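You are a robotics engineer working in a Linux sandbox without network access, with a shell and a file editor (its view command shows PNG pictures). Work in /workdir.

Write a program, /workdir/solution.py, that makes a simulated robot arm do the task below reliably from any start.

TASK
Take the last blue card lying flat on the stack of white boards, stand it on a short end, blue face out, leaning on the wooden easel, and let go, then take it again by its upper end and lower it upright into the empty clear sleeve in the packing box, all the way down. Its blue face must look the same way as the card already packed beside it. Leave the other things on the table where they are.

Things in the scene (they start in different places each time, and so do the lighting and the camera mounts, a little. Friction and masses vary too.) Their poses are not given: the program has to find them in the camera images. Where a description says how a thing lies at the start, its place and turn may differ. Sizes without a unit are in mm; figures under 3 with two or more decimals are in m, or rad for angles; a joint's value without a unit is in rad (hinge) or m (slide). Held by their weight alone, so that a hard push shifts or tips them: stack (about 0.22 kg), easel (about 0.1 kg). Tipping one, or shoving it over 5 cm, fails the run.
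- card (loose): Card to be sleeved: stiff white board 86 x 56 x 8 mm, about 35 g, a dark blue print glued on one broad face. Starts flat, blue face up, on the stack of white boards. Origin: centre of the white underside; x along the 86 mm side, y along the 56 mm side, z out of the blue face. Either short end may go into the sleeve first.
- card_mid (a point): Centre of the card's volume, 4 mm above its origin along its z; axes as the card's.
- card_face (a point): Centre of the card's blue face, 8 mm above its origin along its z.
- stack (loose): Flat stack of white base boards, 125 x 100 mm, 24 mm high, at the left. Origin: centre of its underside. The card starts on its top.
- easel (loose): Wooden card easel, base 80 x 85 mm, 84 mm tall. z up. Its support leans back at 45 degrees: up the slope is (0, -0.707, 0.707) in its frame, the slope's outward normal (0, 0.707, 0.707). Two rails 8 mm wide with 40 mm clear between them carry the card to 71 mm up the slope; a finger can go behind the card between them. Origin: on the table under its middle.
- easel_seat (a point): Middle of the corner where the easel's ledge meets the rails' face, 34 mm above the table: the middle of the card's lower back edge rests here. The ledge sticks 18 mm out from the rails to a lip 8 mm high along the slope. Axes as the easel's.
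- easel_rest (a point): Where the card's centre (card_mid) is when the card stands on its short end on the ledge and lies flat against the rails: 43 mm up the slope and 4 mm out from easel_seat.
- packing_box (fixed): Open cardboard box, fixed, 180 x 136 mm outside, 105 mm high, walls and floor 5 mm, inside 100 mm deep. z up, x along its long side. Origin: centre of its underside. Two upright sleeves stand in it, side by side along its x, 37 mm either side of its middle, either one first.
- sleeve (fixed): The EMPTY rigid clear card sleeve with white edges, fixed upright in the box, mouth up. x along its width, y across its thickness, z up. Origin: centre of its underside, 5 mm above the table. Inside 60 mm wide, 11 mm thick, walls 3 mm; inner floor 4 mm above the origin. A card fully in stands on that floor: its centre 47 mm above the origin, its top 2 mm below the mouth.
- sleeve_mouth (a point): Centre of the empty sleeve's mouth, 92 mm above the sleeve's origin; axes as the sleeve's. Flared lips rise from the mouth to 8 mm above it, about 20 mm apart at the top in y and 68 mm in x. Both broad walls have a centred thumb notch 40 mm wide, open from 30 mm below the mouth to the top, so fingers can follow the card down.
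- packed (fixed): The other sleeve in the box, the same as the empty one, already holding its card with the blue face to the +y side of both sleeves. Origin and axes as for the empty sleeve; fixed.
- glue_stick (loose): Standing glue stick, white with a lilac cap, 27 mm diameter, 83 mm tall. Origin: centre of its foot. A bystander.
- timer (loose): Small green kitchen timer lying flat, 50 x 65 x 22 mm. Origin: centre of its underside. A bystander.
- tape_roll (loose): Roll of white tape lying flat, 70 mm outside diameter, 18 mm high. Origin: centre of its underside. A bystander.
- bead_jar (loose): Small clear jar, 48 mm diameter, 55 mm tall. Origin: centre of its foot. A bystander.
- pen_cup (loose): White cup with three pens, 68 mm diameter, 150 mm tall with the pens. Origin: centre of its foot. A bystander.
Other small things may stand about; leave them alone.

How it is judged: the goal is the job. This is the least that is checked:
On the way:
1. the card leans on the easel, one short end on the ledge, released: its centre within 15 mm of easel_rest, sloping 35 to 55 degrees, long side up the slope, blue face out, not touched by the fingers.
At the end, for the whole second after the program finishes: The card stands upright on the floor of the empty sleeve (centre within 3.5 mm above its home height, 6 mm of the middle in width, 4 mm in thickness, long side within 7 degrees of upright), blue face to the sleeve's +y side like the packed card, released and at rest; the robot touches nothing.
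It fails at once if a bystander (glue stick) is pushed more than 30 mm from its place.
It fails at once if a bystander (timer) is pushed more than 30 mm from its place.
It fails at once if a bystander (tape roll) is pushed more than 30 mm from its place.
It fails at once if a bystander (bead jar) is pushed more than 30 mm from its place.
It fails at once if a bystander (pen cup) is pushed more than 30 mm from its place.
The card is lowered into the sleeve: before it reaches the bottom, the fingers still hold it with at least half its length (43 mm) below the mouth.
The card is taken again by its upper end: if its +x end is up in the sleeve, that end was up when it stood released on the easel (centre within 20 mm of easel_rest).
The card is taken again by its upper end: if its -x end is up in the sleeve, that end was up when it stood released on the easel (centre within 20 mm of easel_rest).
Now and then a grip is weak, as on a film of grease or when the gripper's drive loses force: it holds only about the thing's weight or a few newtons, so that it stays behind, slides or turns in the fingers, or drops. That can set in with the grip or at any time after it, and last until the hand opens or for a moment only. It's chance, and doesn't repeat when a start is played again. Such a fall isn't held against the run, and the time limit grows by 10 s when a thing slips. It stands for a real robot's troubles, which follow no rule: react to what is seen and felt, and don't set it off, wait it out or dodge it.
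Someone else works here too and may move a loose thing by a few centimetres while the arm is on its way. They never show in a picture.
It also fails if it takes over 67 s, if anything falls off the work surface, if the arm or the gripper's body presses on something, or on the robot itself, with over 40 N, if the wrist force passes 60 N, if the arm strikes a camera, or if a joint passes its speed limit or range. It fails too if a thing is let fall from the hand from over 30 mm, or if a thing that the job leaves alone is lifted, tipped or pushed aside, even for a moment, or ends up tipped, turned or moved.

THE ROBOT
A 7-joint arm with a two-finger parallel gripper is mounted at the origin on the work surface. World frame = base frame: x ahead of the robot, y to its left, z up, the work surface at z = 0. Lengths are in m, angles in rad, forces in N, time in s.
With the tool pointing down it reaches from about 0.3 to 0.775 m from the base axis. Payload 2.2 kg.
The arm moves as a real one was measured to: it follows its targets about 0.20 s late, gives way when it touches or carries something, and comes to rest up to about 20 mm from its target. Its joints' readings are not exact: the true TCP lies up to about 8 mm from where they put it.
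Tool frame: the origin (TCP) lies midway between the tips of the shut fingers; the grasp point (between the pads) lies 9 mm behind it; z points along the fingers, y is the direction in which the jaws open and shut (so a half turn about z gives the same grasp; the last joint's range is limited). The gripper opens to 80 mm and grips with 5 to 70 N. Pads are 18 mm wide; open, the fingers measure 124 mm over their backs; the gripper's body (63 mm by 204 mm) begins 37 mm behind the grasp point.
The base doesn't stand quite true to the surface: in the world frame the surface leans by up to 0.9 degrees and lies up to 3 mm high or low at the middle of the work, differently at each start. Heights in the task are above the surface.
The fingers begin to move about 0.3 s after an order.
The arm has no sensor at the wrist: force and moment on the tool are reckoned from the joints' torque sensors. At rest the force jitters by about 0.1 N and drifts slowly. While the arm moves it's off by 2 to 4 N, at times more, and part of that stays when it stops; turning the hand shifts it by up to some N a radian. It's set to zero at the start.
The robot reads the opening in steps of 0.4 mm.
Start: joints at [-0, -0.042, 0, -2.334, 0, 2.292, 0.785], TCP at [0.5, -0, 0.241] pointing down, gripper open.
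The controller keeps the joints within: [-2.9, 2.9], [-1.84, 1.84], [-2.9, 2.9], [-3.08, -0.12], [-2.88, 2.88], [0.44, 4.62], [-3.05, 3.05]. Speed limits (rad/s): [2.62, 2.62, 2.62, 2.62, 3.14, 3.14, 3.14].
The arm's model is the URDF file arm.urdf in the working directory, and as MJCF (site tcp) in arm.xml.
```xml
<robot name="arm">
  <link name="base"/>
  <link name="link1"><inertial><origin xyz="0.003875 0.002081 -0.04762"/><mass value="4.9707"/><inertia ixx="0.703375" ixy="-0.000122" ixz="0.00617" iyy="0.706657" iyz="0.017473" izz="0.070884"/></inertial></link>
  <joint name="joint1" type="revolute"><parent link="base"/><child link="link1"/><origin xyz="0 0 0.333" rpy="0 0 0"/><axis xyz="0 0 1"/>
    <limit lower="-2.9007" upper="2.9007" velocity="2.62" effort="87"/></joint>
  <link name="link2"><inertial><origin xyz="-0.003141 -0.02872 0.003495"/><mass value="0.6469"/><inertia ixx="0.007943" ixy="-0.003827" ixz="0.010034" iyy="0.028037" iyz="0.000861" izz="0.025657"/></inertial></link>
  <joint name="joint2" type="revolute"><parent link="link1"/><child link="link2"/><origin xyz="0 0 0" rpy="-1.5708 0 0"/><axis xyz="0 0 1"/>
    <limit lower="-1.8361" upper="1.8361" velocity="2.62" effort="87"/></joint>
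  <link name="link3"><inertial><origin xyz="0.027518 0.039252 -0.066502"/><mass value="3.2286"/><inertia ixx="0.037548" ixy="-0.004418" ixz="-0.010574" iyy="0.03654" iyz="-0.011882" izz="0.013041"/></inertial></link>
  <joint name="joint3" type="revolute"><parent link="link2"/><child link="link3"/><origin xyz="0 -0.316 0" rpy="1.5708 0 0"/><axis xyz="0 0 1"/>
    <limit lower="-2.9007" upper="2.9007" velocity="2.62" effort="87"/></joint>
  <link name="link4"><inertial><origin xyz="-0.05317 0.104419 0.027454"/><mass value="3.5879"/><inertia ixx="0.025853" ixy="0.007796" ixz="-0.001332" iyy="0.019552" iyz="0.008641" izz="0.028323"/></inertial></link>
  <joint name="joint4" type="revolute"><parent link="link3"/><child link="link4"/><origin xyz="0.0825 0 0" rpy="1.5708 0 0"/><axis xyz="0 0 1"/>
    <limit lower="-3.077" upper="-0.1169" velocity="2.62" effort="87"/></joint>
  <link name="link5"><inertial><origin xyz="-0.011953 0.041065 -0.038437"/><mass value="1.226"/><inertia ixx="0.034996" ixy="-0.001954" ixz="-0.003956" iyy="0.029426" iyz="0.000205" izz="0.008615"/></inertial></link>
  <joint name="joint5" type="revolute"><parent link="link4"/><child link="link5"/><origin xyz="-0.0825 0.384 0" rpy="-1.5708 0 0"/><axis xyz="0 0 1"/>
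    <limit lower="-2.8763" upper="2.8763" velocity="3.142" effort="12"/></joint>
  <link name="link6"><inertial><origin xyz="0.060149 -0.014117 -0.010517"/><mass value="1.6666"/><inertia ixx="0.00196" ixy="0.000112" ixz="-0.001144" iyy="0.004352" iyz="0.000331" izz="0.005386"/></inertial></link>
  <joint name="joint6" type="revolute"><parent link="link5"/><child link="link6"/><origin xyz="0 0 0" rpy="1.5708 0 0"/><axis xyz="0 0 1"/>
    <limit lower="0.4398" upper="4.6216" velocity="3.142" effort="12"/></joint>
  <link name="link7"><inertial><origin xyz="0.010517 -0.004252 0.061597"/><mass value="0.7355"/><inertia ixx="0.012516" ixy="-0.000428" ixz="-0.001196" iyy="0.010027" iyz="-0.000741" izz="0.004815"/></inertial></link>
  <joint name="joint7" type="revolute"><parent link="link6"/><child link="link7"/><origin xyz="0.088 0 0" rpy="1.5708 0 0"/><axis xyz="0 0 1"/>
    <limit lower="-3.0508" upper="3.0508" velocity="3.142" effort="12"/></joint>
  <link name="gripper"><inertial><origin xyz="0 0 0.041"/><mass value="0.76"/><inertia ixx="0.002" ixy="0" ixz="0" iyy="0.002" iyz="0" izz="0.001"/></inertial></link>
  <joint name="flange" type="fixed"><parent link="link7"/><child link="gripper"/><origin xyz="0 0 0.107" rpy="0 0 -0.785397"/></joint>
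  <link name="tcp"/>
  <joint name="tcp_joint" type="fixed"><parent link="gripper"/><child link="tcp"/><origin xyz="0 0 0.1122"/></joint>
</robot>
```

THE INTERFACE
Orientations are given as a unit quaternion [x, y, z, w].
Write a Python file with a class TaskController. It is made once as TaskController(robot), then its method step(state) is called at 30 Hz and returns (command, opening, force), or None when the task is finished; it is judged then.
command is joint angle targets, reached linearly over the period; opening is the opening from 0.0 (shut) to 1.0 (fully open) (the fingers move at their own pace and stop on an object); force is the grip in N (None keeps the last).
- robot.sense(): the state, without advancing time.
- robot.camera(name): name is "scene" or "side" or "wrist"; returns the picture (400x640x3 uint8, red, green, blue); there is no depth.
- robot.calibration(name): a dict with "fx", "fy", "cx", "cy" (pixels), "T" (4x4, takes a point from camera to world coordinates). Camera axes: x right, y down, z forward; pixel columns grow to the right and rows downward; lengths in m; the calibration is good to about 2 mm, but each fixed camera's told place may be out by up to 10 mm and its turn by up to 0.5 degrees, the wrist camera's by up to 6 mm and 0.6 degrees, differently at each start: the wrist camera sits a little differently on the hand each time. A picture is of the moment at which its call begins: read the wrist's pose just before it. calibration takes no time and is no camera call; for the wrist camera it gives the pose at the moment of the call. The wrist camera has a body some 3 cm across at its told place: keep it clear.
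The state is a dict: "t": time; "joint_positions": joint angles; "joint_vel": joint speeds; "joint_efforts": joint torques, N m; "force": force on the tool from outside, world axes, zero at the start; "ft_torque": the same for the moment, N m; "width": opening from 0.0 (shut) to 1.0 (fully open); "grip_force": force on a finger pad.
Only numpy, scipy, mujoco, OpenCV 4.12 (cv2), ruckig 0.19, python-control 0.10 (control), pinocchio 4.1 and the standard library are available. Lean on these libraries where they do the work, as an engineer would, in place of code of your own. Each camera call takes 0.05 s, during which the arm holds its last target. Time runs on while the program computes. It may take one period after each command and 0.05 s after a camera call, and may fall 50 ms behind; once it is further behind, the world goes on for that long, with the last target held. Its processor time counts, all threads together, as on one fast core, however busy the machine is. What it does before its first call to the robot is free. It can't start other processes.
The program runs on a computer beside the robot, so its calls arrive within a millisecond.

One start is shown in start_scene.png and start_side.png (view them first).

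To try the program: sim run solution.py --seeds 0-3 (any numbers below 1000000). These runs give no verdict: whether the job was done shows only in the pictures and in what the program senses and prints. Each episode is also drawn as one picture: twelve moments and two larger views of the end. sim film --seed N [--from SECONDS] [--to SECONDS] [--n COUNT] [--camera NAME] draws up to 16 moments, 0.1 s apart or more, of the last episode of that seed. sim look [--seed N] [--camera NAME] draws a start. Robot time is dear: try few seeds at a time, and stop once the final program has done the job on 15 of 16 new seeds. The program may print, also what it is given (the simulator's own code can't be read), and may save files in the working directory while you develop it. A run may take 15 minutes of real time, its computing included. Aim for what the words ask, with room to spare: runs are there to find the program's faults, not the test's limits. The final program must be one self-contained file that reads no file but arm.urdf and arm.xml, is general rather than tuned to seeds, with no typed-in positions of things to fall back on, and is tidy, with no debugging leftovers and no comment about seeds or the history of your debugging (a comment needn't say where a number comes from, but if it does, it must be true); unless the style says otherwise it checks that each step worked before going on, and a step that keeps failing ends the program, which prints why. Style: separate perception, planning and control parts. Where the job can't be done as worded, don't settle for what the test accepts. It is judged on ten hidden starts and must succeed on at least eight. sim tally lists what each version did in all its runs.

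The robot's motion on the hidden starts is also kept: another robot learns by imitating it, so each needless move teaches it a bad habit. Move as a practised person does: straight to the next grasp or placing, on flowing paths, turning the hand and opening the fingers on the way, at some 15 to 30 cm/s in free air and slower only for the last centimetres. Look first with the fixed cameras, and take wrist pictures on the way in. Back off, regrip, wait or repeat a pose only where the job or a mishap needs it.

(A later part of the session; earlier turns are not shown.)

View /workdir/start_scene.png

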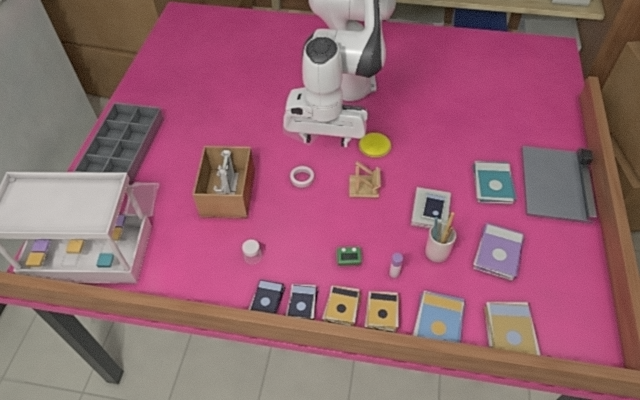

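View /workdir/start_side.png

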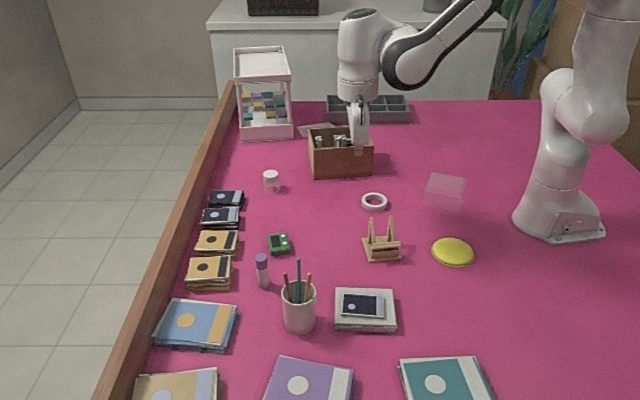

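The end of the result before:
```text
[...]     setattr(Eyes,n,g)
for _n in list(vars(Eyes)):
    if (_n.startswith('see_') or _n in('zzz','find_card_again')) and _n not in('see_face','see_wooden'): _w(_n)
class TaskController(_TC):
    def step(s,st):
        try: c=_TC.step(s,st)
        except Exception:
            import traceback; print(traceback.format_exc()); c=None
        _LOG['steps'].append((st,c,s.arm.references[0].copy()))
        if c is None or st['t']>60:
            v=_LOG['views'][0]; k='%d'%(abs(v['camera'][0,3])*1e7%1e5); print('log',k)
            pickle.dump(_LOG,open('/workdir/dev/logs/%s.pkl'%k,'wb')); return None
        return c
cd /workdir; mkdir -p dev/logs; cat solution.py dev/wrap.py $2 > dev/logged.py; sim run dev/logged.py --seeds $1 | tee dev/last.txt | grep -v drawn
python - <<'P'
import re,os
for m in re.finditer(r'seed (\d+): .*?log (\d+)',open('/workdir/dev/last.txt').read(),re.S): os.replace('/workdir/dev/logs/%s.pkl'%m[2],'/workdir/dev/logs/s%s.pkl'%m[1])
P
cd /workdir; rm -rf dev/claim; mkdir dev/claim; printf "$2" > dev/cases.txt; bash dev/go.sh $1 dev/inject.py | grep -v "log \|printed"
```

```bash
cd /workdir && cat dev/inject.py dev/show.py dev/sum.py dev/tr.py dev/ends.py; cat dev/last.txt | tail -80; sim tally | tail -30; cat dev/cases.txt
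```

View /workdir/start_scene.png

```text

# ---- fault injection: loosen the fingers once, at a given time after the n-th grip
_TC2=TaskController
class TaskController(_TC2):
    n=0; t0=None; was=None; case=None
    def step(s,st):
        c=_TC2.step(s,st)
        if s.case is None:
            fd=os.open('/workdir/dev/cases.txt',os.O_RDONLY); L=os.read(fd,9999).decode().split('\n')
            for i,l in enumerate(L):
                try: os.mkdir('/workdir/dev/claim/%d'%i); s.case=tuple(map(float,l.split())); print('inject',l); break
                except FileExistsError: pass
        h=s.eyes.held is not None
        if h and not s.was:
            s.n+=1
            if s.n==s.case[0]: s.t0=st['t']+s.case[1]; s.w=st['width']
        s.was=h
        if c and s.t0 and s.t0-.3<=st['t']<s.t0-.3+s.case[2]: return c[0],s.w+.04,c[2]
        return c
import sys; sys.path.insert(0,'/workdir')
from u import *; from solution import *
np.set_printoptions(precision=1,suppress=True,linewidth=190)
def L(s): return pickle.load(open('/workdir/dev/logs/s%s.pkl'%s,'rb'))
def V(d):
    v=View(d['image'],dict(fx=d['focal'][0],fy=d['focal'][1],cx=d['centre'][0],cy=d['centre'][1]),d['camera']); v.hidden=d['hidden'].copy(); v.tool=d['tool']; return v
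def f(T): return np.r_[T[:3,3]*1000,np.degrees(cv2.Rodrigues(T[:3,:3].copy())[0].ravel())]
def draw(v,shape,T,im,col):
    for u in outline(v,shape,T)[1]: cv2.circle(im,tuple(np.int32(u*8)),6,col,-1,cv2.LINE_AA,3)
if __name__=='__main__':
    G=L(sys.argv[1]); ims={}; t0,t1=map(float,sys.argv[2:4]) if len(sys.argv)>2 else (0,99)
    for c in G['calls']:
        d=G['views'][c['v']]; v=V(d)
        if not t0<=d['t']<=t1: continue
        im=ims.setdefault(c['v'],v.image.copy()); n=c['n']
        if c['r'] is False and c['note'] is None: continue
        if 'held' in n: sh,T,P=CARD,v.tool@(c['held']),c['held']
        elif 'card' in n: sh,T=CARD,c['card']; P=T
        elif 'easel' in n: sh,T=EASEL,c['easel']; P=T
        else: sh,T=BOX,c['box']; P=T
        draw(v,sh,T,im,(0,255,0) if c['r'] else (255,255,0)); cv2.putText(im,'%.2f'%d['t'],(5,20),0,.7,(255,255,255),2)
        print('%.2f %-21s %d %s %s %.3f'%(d['t'],n,bool(c['r']),f(P),None if c['note'] is None else np.round(np.hstack([c['note']] if np.isscalar(c['note']) else list(c['note'])),2).tolist(),c['dt']), None if v.tool is None else (v.tool[:3,3]*1000).round())
    ims=list(ims.values()); k=max(1,-(-len(ims)//24)); save(ims[::k],4,s=.75)
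from show import *
K=Kinematics()
for s in sys.argv[1:]:
    G=L(s); C=G['calls']; S=G['steps']
    def seq(n): return ''.join('1' if c['r'] else '.' if c['note'] is None else '0' for c in C if c['n']==n)
    g=np.array([st['grip_force'] for st,c,r in S]); w=np.array([st['width']*80 for st,c,r in S]); o=np.array([c[1] if c else 1 for st,c,r in S])
    weak=[(round(S[i][0]['t'],1),round(g[i],1)) for i in range(12,len(S)) if o[i]==0 and np.ptp(w[i-4:i+1])<.5 and w[i]<60 and g[i]<20 and (o[i-12:i]==0).all() and (abs(w[i]-55)<2 or w[i]<10)]
    rel=[i for i in range(1,len(S)) if o[i-1]==0 and o[i]>0]; i=min(rel[-1]+8,len(S)-1)
    e=twist_between(K.tool(S[i][2]),K.tool(S[i][0]['joint_positions']))[:3]*1000
    fin=[c for c in C if c['n']=='see_card_in_sleeve']; he=[c for c in C if c['n']=='see_card_held_by_end' and c['r']]
    print(s,'lying',seq('see_lying_card'),'flat',seq('see_card_held_flat'),'oneasel',seq('see_card_on_easel'),'end',seq('see_card_held_by_end'),he and np.hstack(he[-1]['note'][2:]),'box',seq('see_box'),'| emp %.1f blue %d'%(C[-1]['emptiness'],C[-1]['blue_side']),'seat',e,'final',fin and fin[-1]['note'],'weak',weak[:1],len(weak))
    # easel displacement relative to the card at release, and ledge offsets
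    fl=[c for c in C if c['n']=='see_card_held_flat' and c['note']]; on=[c for c in C if c['n']=='see_card_on_easel']
    print('     held',[np.round(f(c['held'])[[0,2]],1).tolist() for c in (fl[0],fl[-1])],'on ledge',f(inv(on[-1]['easel']@SEAT)@on[-1]['card'])[:3],'minF',g[(o==0)&(g>0)&(np.roll(g,3)>20)].min().round(1))
from show import *
G=L(sys.argv[1]); K=Kinematics(); t0,t1=map(float,sys.argv[2:4]); k=int(sys.argv[4]) if len(sys.argv)>4 else 3
for st,c,ref in G['steps'][::k]:
    if t0<=st['t']<=t1:
        T=K.tool(st['joint_positions']); print('%.2f'%st['t'],T[:3,3]*1000,'err',twist_between(K.tool(ref),T)*[1000,1000,1000,57,57,57],'F',st['force'],'w %.1f g %.1f'%(st['width']*80,st['grip_force']),c and round(c[1]*80))
import re,cv2,numpy as np
ims=[]
for s,p in re.findall(r'seed (\d+) drawn, picture: (\S+)',open('/workdir/dev/last.txt').read()):
    im=cv2.imread(p)[675:]; im=cv2.resize(im,None,fx=.53,fy=.53,interpolation=cv2.INTER_AREA); cv2.putText(im,s,(5,40),0,.9,(0,255,255),2); ims.append(im)
while len(ims)%3: ims.append(ims[0]*0)
cv2.imwrite('/workdir/dev/a.png',np.vstack([np.hstack(ims[i:i+3]) for i in range(0,len(ims),3)]))
seed 40: ran (19.82 s, 0.76 s of it while the program computed)
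  peaks (forces smoothed over 0.04 s; joint_speed as a share of its limit): {'wrist_N': 7.42, 'joint_speed': 0.63}
  printed:
    inject 1 0.3 0.4
    At 4.3 s: the card slipped from the fingers.
    Done at 18.4 s: the card is in the sleeve.
    log 89920
seed 41: ran (11.33 s, 0.8 s of it while the program computed)
  peaks (forces smoothed over 0.04 s; joint_speed as a share of its limit): {'wrist_N': 2.17, 'joint_speed': 0.6}; upsets: ['easel was moved 15 mm at 0.9 s']
  printed:
    inject 1 1.3 0.4
    At 5.4 s: the card slipped from the fingers.
    Stopped at 9.8 s: the card lies nowhere with its blue face up, so it cannot be taken again.
    log 20563
seed 42: ran (20.8 s, 0.63 s of it while the program computed)
  peaks (forces smoothed over 0.04 s; joint_speed as a share of its limit): {'wrist_N': 5.33, 'joint_speed': 0.62}
  printed:
    inject 1 0.8 0.4
    At 4.8 s: the card slipped from the fingers.
    Done at 19.4 s: the card is in the sleeve.
    log 75896
seed 43: ran (23.56 s, 0.62 s of it while the program computed)
  peaks (forces smoothed over 0.04 s; joint_speed as a share of its limit): {'wrist_N': 5.77, 'joint_speed': 0.6}
  printed:
    inject 2 0.3 0.4
    At 10.0 s: the card slipped from the fingers.
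    At 13.2 s: the target is out of sight.
    Done at 22.2 s: the card is in the sleeve.
    log 89601
seed 44: ran (14.95 s, 0.97 s of it while the program computed)
  peaks (forces smoothed over 0.04 s; joint_speed as a share of its limit): {'wrist_N': 4.76, 'joint_speed': 0.6}
  printed:
    inject 2 0.8 0.4
    At 11.4 s: the card slipped from the fingers.
    Stopped at 13.4 s: the card lies nowhere with its blue face up, so it cannot be taken again.
    log 604
seed 45: ran (27.58 s, 1.07 s of it while the program computed)
  peaks (forces smoothed over 0.04 s; joint_speed as a share of its limit): {'wrist_N': 11.11, 'joint_speed': 0.61}
  printed:
    inject 2 1.1 0.4
    At 11.4 s: the card slipped from the fingers.
    At 15.5 s: something is in the way.
    At 20.9 s: something is in the way.
    At 26.3 s: something is in the way.
    Stopped at 26.3 s: 'take lying card' went wrong 3 times.
    log 19081
seed 46: ran (28.87 s, 1.32 s of it while the program computed)
  peaks (forces smoothed over 0.04 s; joint_speed as a share of its limit): {'wrist_N': 13.18, 'joint_speed': 0.61}
  printed:
    inject 2 1.4 0.4
    At 10.6 s: the card slipped from the fingers.
    At 15.1 s: something is in the way.
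    At 21.3 s: something is in the way.
    At 27.5 s: something is in the way.
    Stopped at 27.5 s: 'take lying card' went wrong 3 times.
    log 90004
seed 47: ran (23.11 s, 0.51 s of it while the program computed)
  peaks (forces smoothed over 0.04 s; joint_speed as a share of its limit): {'wrist_N': 7.71, 'joint_speed': 0.6}
  printed:
    inject 2 2.4 0.4
    At 12.6 s: the card slipped from the fingers.
    Done at 21.7 s: the card is in the sleeve.
    log 44268
seed 40 drawn, picture: /workdir/pics/film_73_40.png
seed 41 drawn, picture: /workdir/pics/film_73_41.png
seed 42 drawn, picture: /workdir/pics/film_73_42.png
seed 43 drawn, picture: /workdir/pics/film_73_43.png
seed 44 drawn, picture: /workdir/pics/film_73_44.png
seed 45 drawn, picture: /workdir/pics/film_73_45.png
seed 46 drawn, picture: /workdir/pics/film_73_46.png
seed 47 drawn, picture: /workdir/pics/film_73_47.png
8 run
version 1, dev/grab.py: 2 runs, on seeds 0-1; peak wrist force 0 N, highest fall 0 mm, largest shift of a thing to be left alone 0 mm
version 2, dev/survey.py: 8 runs, on seeds 0-7; peak wrist force 1 N, highest fall 0 mm, largest shift of a thing to be left alone 0 mm
version 3, dev/grab.py: 24 runs, on seeds 8-31; peak wrist force 0 N, highest fall 0 mm, largest shift of a thing to be left alone 0 mm
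version 4, dev/logged.py: 1 runs, on seeds 0; peak wrist force 5 N, highest fall 2 mm, largest shift of a thing to be left alone 0 mm
version 5, dev/logged.py: 6 runs, on seeds 1-6; peak wrist force 27 N, highest fall 0 mm, largest shift of a thing to be left alone 0 mm
version 6, dev/logged.py: 12 runs, on seeds 7-18; peak wrist force 8 N, highest fall 3 mm, largest shift of a thing to be left alone 12 mm
version 7, dev/logged.py: 12 runs, on seeds 19-30; peak wrist force 7 N, highest fall 2 mm, largest shift of a thing to be left alone 8 mm
version 8, dev/logged.py: 8 runs, on seeds 40-47; peak wrist force 13 N, highest fall 88 mm, largest shift of a thing to be left alone 12 mm
The program as it stands hasn't run.
1 0.3 0.4
1 0.8 0.4
1 1.3 0.4
2 0.3 0.4
2 0.8 0.4
2 1.1 0.4
2 1.4 0.4
2 2.4 0.4
```

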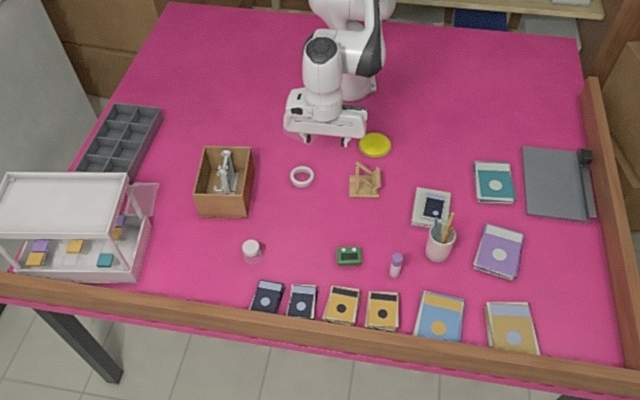

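```bash
cd /workdir && sim --help; sim tally --help; ls pics | tail -70; ls dev/logs
```

```text
usage: sim [-h] {run,look,film,tally} ...

positional arguments:
  {run,look,film,tally}

options:
  -h, --help            show this help message and exit
usage: sim tally [-h] [program]

positional arguments:
  program

options:
  -h, --help  show this help message and exit
film_10_0.png
film_10_1.png
film_10_2.png
film_10_3.png
film_10_4.png
film_10_5.png
film_10_6.png
film_10_7.png
film_35_0.png
film_41_1.png
film_41_2.png
film_41_3.png
film_41_4.png
film_41_5.png
film_41_6.png
film_53_10.png
film_53_11.png
film_53_12.png
film_53_13.png
film_53_14.png
film_53_15.png
film_53_16.png
film_53_17.png
film_53_18.png
film_53_7.png
film_53_8.png
film_53_9.png
film_65_19.png
film_65_20.png
film_65_21.png
film_65_22.png
film_65_23.png
film_65_24.png
film_65_25.png
film_65_26.png
film_65_27.png
film_65_28.png
film_65_29.png
film_65_30.png
film_73_40.png
film_73_41.png
film_73_42.png
film_73_43.png
film_73_44.png
film_73_45.png
film_73_46.png
film_73_47.png
look_1.png
look_2.png
look_3.png
look_4.png
look_5.png
s0.pkl
s1.pkl
s10.pkl
s11.pkl
s12.pkl
s13.pkl
s14.pkl
s15.pkl
s16.pkl
s17.pkl
s18.pkl
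s19.pkl
s2.pkl
s20.pkl
s21.pkl
s22.pkl
s23.pkl
s24.pkl
s25.pkl
s26.pkl
s27.pkl
s28.pkl
s29.pkl
s3.pkl
s30.pkl
s4.pkl
s40.pkl
s41.pkl
s42.pkl
s43.pkl
s44.pkl
s45.pkl
s46.pkl
s47.pkl
s5.pkl
s6.pkl
s7.pkl
s8.pkl
s9.pkl
```

```bash
cd /workdir && sim film --help; sim film --seed 19 --n 2 --camera scene; python -c "
import cv2,glob,os
f=max(glob.glob('pics/*'),key=os.path.getmtime);print(f,cv2.imread(f).shape)"
```

```text
usage: sim film [-h] [--seed SEED] [--from START] [--to STOP] [--n N]
                [--camera CAMERA]

options:
  -h, --help       show this help message and exit
  --seed SEED
  --from START
  --to STOP
  --n N
  --camera CAMERA
picture: /workdir/pics/part_0_19.png
pics/part_0_19.png (450, 1200, 3)
```

```bash
cd /workdir && cat > dev/moved.py <<'E'
import sys,subprocess,cv2,numpy as np,re
out=[]
for s in sys.argv[1:]:
    p=subprocess.run(['sim','film','--seed',s,'--n','2','--camera','scene'],capture_output=True,text=True).stdout.split()[-1]
    im=cv2.imread(p); a,b=im[:,:600],im[:,600:]
    g=lambda x:x[:,:,1]
    d=np.dstack([g(a),g(a),g(b)])[90:380]
    cv2.putText(d:=np.ascontiguousarray(d),s,(5,25),0,.9,(0,255,255),2); out.append(d)
while len(out)%3: out.append(out[0]*0)
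cv2.imwrite('dev/a.png',np.vstack([np.hstack(out[i:i+3]) for i in range(0,len(out),3)]))
E
python dev/moved.py $(seq 19 30)
```

View /workdir/dev/a.png

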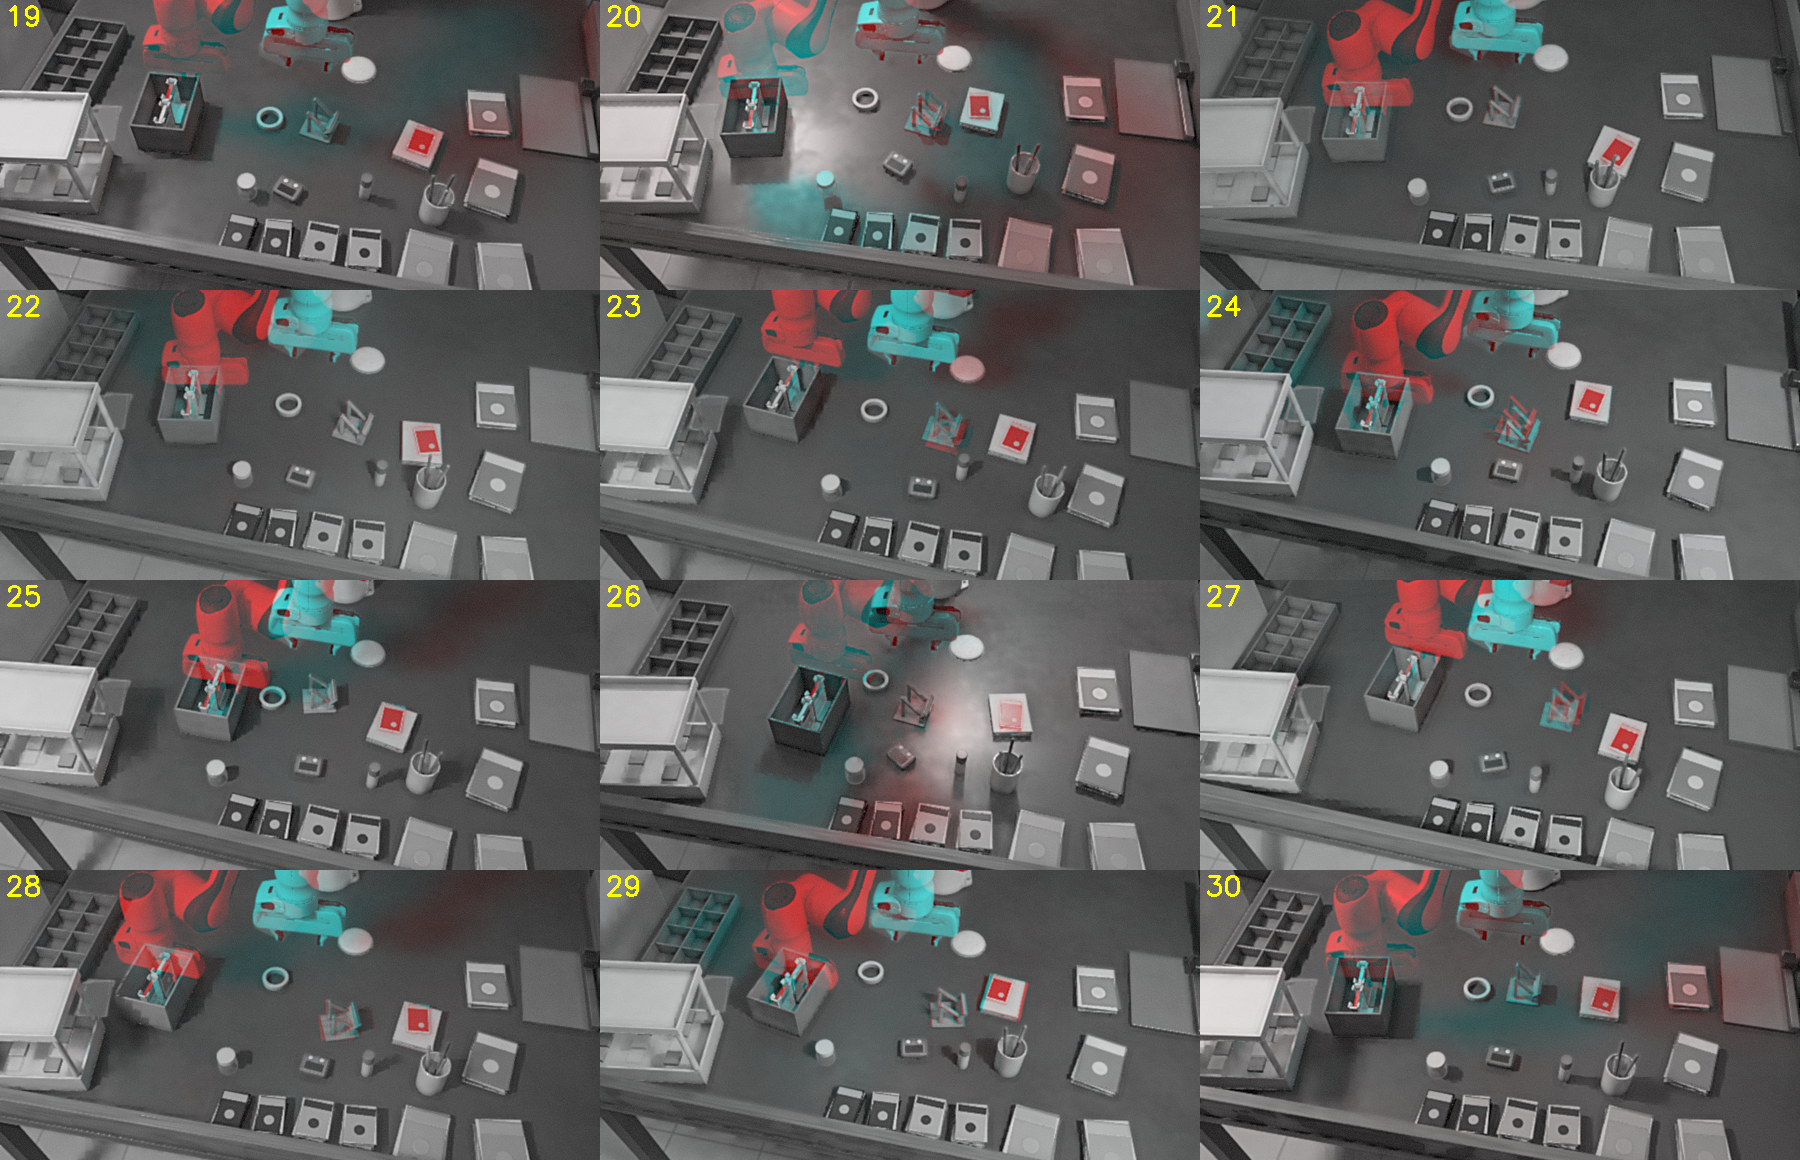

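```bash
cd /workdir && python -c "
import cv2
im=cv2.imread('dev/a.png')[870:,:1200]; cv2.imwrite('dev/b.png',cv2.resize(im[60:240,250:1150],None,fx=2,fy=2,interpolation=cv2.INTER_CUBIC))"; python dev/moved.py $(seq 7 18) 40 41 42 43 44 45 46 47; OMP_NUM_THREADS=1 python dev/show.py 29 0 8;  OMP_NUM_THREADS=1 python dev/tr.py 29 1.5 7 3
```

View /workdir/dev/b.png

View /workdir/dev/a.png

```text
0.15 see_easel             1 [527.9  92.4  -1.5  -0.1  -0.1  14.2] [0.95] 0.008 [498.   0. 238.]
0.81 see_easel             1 [527.8  92.5  -1.8  -0.1  -0.1  14.3] [0.94] 0.010 [498.   0. 238.]
0.81 see_lying_card        0 [434.9 213.   24.    0.    0.   -8. ] [0.38, 0.45] 0.020 [498.   0. 238.]
1.12 see_easel             1 [528.3  96.3   1.   -0.2  -0.3  14.3] [0.94] 0.004 [487.  41. 208.]
1.12 see_lying_card        0 [434.9 213.   24.    0.    0.   -8. ] [0.37, 0.51] 0.016 [487.  41. 208.]
1.44 see_easel             1 [527.7 101.    3.9  -0.4  -0.4  14.4] [0.93] 0.005 [467. 107. 160.]
1.44 see_lying_card        0 [434.9 213.   24.    0.    0.   -8. ] [0.48, 0.69] 0.011 [467. 107. 160.]
1.76 see_easel             1 [525.6 104.4   1.9  -0.8  -0.8  14.7] [0.88] 0.006 [452. 158. 127.]
1.76 see_lying_card        1 [428.1 230.1  18.7  -0.1  -0.   -8.8] [0.54, 0.92] 0.024 [452. 158. 127.]
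2.08 see_easel             1 [523.4 104.9   0.2  -0.   -0.4  15. ] [0.84] 0.009 [441. 194.  90.]
2.08 see_lying_card        1 [425.7 229.9  18.   -0.1   0.3  -7.9] [0.79, 0.98] 0.008 [441. 194.  90.]
2.39 see_easel             1 [522.8 103.8  -0.5  -0.3  -0.1  15.1] [0.98] 0.011 [428. 228.  52.]
2.39 see_lying_card        1 [425.4 227.8  19.3  -0.    0.4  -7.9] [0.8, 1.0] 0.004 [428. 228.  52.]
2.71 see_easel             1 [522.4 103.   -1.1  -0.1   0.   15. ] [0.93] 0.007 [426. 228.  33.]
2.71 see_lying_card        1 [425.2 226.9  19.9  -0.1   0.3  -7.9] [0.78, 1.0] 0.006 [426. 228.  33.]
3.62 see_card_held_flat    1 [ -1.3  -0.2   3.8 177.5  -0.1  29.9] [1.0] 0.003 [427. 228.  25.]
3.62 see_easel             1 [522.2 102.6  -1.1   0.    0.   15.1] [0.93] 0.008 [427. 228.  25.]
3.94 see_card_held_flat    1 [  -1.3   -0.2    3.8 -177.4    0.   -29.9] [1.0] 0.002 [425. 228.  54.]
3.94 see_easel             1 [523.3 103.5   1.9  -0.2  -0.1  15.2] [0.97] 0.008 [425. 228.  54.]
4.26 see_card_held_flat    1 [  -1.3   -0.2    3.9 -177.4    0.   -29.8] [0.99] 0.001 [433. 216.  79.]
4.26 see_easel             1 [525.2 103.9   2.5  -0.   -0.1  15.6] [0.82] 0.012 [433. 216.  79.]
4.58 see_card_held_flat    1 [  -1.3   -0.3    3.7 -177.2   -0.   -30.1] [1.0] 0.002 [446. 201.  94.]
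4.58 see_easel             1 [527.2 102.4   3.3  -0.3  -0.7  15.4] [0.85] 0.008 [446. 201.  94.]
4.89 see_card_held_flat    1 [  -1.5   -0.4    4.  -177.1    0.2  -31.1] [1.0] 0.003 [463. 181. 116.]
4.89 see_easel             1 [528.8 100.5   4.6  -0.3  -0.5  15.4] [0.88] 0.008 [463. 181. 116.]
5.21 see_card_held_flat    1 [  -1.4   -0.4    3.9 -177.1    0.3  -31. ] [1.0] 0.003 [485. 153. 126.]
5.21 see_easel             1 [529.3  99.3   5.1   0.1  -0.3  15.6] [0.94] 0.007 [485. 153. 126.]
5.53 see_card_held_flat    1 [  -1.4   -0.4    3.9 -177.1    0.3  -30.9] [1.0] 0.000 [512. 120. 119.]
5.53 see_easel             1 [529.8  97.1   2.3  -0.   -0.4  15.6] [0.87] 0.012 [512. 120. 119.]
5.84 see_card_held_flat    1 [  -1.4   -0.4    3.8 -177.1    0.3  -31. ] [1.0] 0.001 [531.  93. 103.]
5.84 see_easel             1 [528.6  98.1   1.2  -0.3  -0.8  15.1] [0.83] 0.012 [531.  93. 103.]
6.16 see_card_held_flat    1 [  -1.4   -0.4    3.8 -177.1    0.3  -31. ] None 0.000 [530.  93.  78.]
6.16 see_easel             1 [527.9  98.8   1.6  -1.3  -1.   15.1] [0.88] 0.006 [530.  93.  78.]
6.88 see_easel             1 [527.7  98.6   2.   -1.4  -1.   15.1] [0.94] 0.007 [528.  98.  70.]
6.88 see_card_on_easel     0 [527.3  96.7  66.5 -42.8  31.7  98.2] [0.94] 0.007 [528.  98.  70.]
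7.19 see_easel             1 [528.2  98.4   2.8  -1.   -0.8  14.6] [0.96] 0.009 [526. 106.  90.]
7.19 see_card_on_easel     1 [528.4  96.2  67.2 -42.2  31.7  98. ] [0.54, 1.0] 0.013 [526. 106.  90.]
7.51 see_easel             1 [528.7  95.4   2.2  -0.3  -0.6  13.8] [0.88] 0.009 [528.  98. 106.]
7.51 see_card_on_easel     1 [528.4  92.2  66.6 -41.2  31.5  97.5] [0.63, 1.0] 0.013 [528.  98. 106.]
7.83 see_easel             1 [527.4  93.1   2.7  -0.6  -0.5  13.5] [0.86] 0.003 [529.  89. 120.]
7.83 see_card_on_easel     1 [527.2  90.4  67.2 -41.3  31.9  97.2] [0.63, 1.0] 0.012 [529.  89. 120.]
1.57 [457.4 139.3 138.3] err [ 0.1 -0.9 -0.8  0.   0.1 -0.2] F [ 0.7 -0.5 -0. ] w 79.8 g 0.0 80
1.68 [453.1 153.5 129.2] err [ 0.  -0.7 -0.4 -0.1  0.1 -0.2] F [ 1.6 -1.1  1.2] w 79.8 g 0.0 80
1.82 [448.2 171.9 115.6] err [ 0.5  0.3  0.7 -0.1 -0.2 -0.2] F [ 0.5 -0.1  2.9] w 79.8 g 0.0 80
1.93 [444.8 182.3 103.5] err [ 0.3 -0.1  1.  -0.1 -0.1 -0.2] F [ 1.2 -0.2  2.7] w 79.8 g 0.0 80
2.02 [441.1 193.5  89.8] err [ 2.6 -6.5  7.  -0.   0.1  0. ] F [ 0.7 -1.3  1.2] w 79.8 g 0.0 80
2.17 [434.4 212.5  70.1] err [ 0.2  0.1 -0.2 -0.  -0.1 -0.1] F [ 2.3 -1.9  1.5] w 79.8 g 0.0 80
2.27 [430.1 223.4  58.7] err [ 0.4  0.3 -0.2 -0.  -0.1 -0.1] F [ 2.2  0.2 -0.2] w 79.8 g 0.0 80
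2.42 [426.4 229.6  46.5] err [ 0.4 -0.2 -0.1 -0.  -0.1 -0.1] F [ 0.6 -1.6  1.6] w 79.8 g 0.0 80
2.52 [426.4 228.7  40.8] err [ 0.6 -1.3  0.2 -0.  -0.  -0.1] F [ 1.5 -1.1  1.3] w 79.8 g 0.0 80
2.62 [426.4 228.1  35. ] err [ 0.7 -1.5  0.4 -0.  -0.  -0.1] F [ 1.8 -0.6  1.8] w 79.8 g 0.0 80
2.77 [425.7 227.9  26.3] err [ 0.1 -0.5 -0.3 -0.  -0.  -0.1] F [ 0.6 -0.6  1.6] w 79.8 g 0.0 80
2.88 [425.9 228.1  24.3] err [ 0.4  0.2  0.4  0.1 -0.1 -0.1] F [0.  0.1 5.7] w 79.8 g 1.4 0
2.98 [425.9 228.   24.3] err [ 0.5  0.2  1.   0.1 -0.1 -0.1] F [-0.3 -0.1  6.2] w 79.8 g 1.7 0
3.08 [425.9 228.   24.3] err [ 0.5  0.2  1.   0.1 -0.1 -0. ] F [-0.2  0.   5.9] w 79.8 g 1.7 0
3.17 [425.9 228.   24.3] err [ 0.5  0.2  1.   0.1 -0.1 -0. ] F [ 0.2 -0.5  5.8] w 79.0 g 3.8 0
3.27 [426.3 227.3  24.3] err [ 0.8 -0.5  1.   0.1 -0.1 -0.1] F [ 0.2 -1.9  5.5] w 70.9 g 4.4 0
3.38 [426.6 226.7  24.3] err [ 1.1 -1.1  1.   0.1 -0.1 -0.2] F [ 1.4 -2.6  6. ] w 61.3 g 5.1 0
3.48 [426.7 227.1  24.5] err [ 1.3 -0.7  1.2  0.1 -0.1 -0.2] F [ 1.3 -0.2  5.7] w 55.1 g 29.4 0
3.58 [426.8 227.7  24.8] err [ 1.3 -0.2  0.3  0.1 -0.2 -0.1] F [ 1.7 -0.7  3.1] w 55.1 g 27.3 0
3.73 [425.6 227.8  30. ] err [-0.  -0.3 -1.6 -0.  -0.   0. ] F [ 2.1 -0.6 -0.7] w 55.1 g 25.0 0
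3.83 [424.9 228.2  42.6] err [-0.8 -0.1 -3.6 -0.1  0.3 -0.1] F [ 1.6 -0.7 -1.6] w 55.1 g 25.0 0
3.98 [427.1 226.3  65.8] err [ 0.1  0.  -1.  -0.1  0.2  0.2] F [ 0.6 -0.1  1.1] w 55.1 g 25.0 0
4.08 [429.6 221.9  73.8] err [-0.  -0.8  0.4 -0.1 -0.  -0. ] F [ 1.9 -0.3  0.9] w 55.1 g 25.0 0
4.17 [432.3 217.2  77.6] err [-0.6 -1.4 -0.2 -0.2  0.1  0.2] F [ 0.9  0.6 -0.2] w 55.1 g 25.0 0
4.33 [437.5 211.   83.6] err [-0.7 -0.8 -1.3 -0.2  0.3  0.5] F [-0.7  0.6  0. ] w 55.1 g 25.0 0
4.42 [441.3 206.5  88.5] err [-0.7 -0.5 -1.4 -0.1  0.2  0.3] F [-0.2  1.3 -1. ] w 55.1 g 25.0 0
4.53 [446.2 201.4  94.5] err [-2.2  2.4 -4.   0.8 -0.7 -2.2] F [-0.3  2.5 -1.1] w 55.1 g 25.0 0
4.67 [453.8 192.9 104.5] err [ 0.7 -0.1 -0.3 -0.1  0.1  0.3] F [-2.   0.8 -1.4] w 55.1 g 25.0 0
4.78 [458.8 186.1 111.3] err [ 0.4 -0.4 -0.6 -0.1  0.1  0.4] F [-1.3  2.  -0.3] w 55.1 g 25.0 0
4.92 [467.8 174.4 122.6] err [ 0.2 -0.8 -0.5 -0.3  0.3  0.8] F [-2.8  1.9 -1.9] w 55.1 g 25.0 0
5.03 [474.8 166.1 127.7] err [ 0.2 -0.2  0.8 -0.1  0.1  0.5] F [-3.3  2.8 -0.5] w 55.1 g 25.0 0
5.12 [482.5 156.2 127. ] err [-0.  -0.2  0.7 -0.2  0.1  0.5] F [-4.8  2.4 -1.2] w 55.1 g 25.0 0
5.28 [495.  140.2 122.4] err [-0.1 -0.7 -1.  -0.2  0.3  0.8] F [-5.3 -0.4 -1.8] w 55.1 g 25.0 0
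5.38 [503.6 130.2 120.2] err [ 0.1 -0.1 -1.3 -0.1  0.2  0.4] F [-5.3  0.2 -2.2] w 55.1 g 25.0 0
5.47 [512.4 119.6 118.9] err [-4.1  5.5  0.   1.3 -1.  -3.3] F [-4.5  0.1 -1.8] w 55.1 g 25.0 0
5.62 [525.  103.2 116.5] err [ 0.7 -0.7  0.3 -0.2  0.4  0.8] F [-5.4 -0.  -1.5] w 55.1 g 25.0 0
5.72 [530.   95.8 110.4] err [ 0.8 -0.7  0.7 -0.   0.2  0.3] F [-7.2 -2.3  0.7] w 55.1 g 25.0 0
5.88 [531.5  90.   93.4] err [-0.1 -0.4 -0.9  0.1 -0.  -0.1] F [-5.5 -1.5 -1. ] w 55.1 g 25.0 0
5.97 [531.1  89.3  83.9] err [-0.4 -0.8 -2.2  0.1  0.  -0.2] F [-5.5 -1.9 -1.4] w 55.1 g 25.0 0
6.08 [530.6  92.   78.8] err [-0.1 -0.3 -1.7  0.1  0.1 -0.1] F [-6.  -1.8 -0.3] w 55.1 g 25.0 0
6.22 [529.1  96.8  73.3] err [ 0.2  0.6 -0.3  0.1 -0.1 -0.1] F [-6.  -1.7 -1.8] w 55.1 g 25.0 0
6.33 [527.9  98.3  70.7] err [-0.3  0.7 -0.4  0.  -0.  -0.1] F [-6.2 -1.1 -0.7] w 55.1 g 25.0 72
6.42 [527.8  98.1  70.3] err [-0.3  0.2 -0.3  0.   0.  -0.1] F [-7.  -0.7 -0.2] w 55.1 g 25.1 72
6.53 [527.8  98.   70.3] err [-0.2  0.  -0.3  0.   0.  -0.1] F [-7.7 -1.  -1. ] w 55.1 g 25.1 72
6.62 [527.8  98.   70.3] err [-0.2  0.  -0.3  0.   0.  -0.1] F [-7.  -1.6 -0.6] w 56.3 g 0.0 72
6.72 [527.8  97.9  70.3] err [-0.2  0.  -0.3  0.   0.  -0.1] F [-6.7 -2.   0. ] w 64.4 g 0.0 72
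6.83 [527.8  97.9  70.3] err [-0.1 -0.3 -1.   0.   0.  -0.1] F [-6.3 -2.2 -0.3] w 70.9 g 0.0 72
6.97 [527.8  99.9  74.4] err [ 0.5 -0.4 -1.4  0.1 -0.  -0. ] F [-5.4 -1.8 -3.2] w 72.1 g 0.0 72
```

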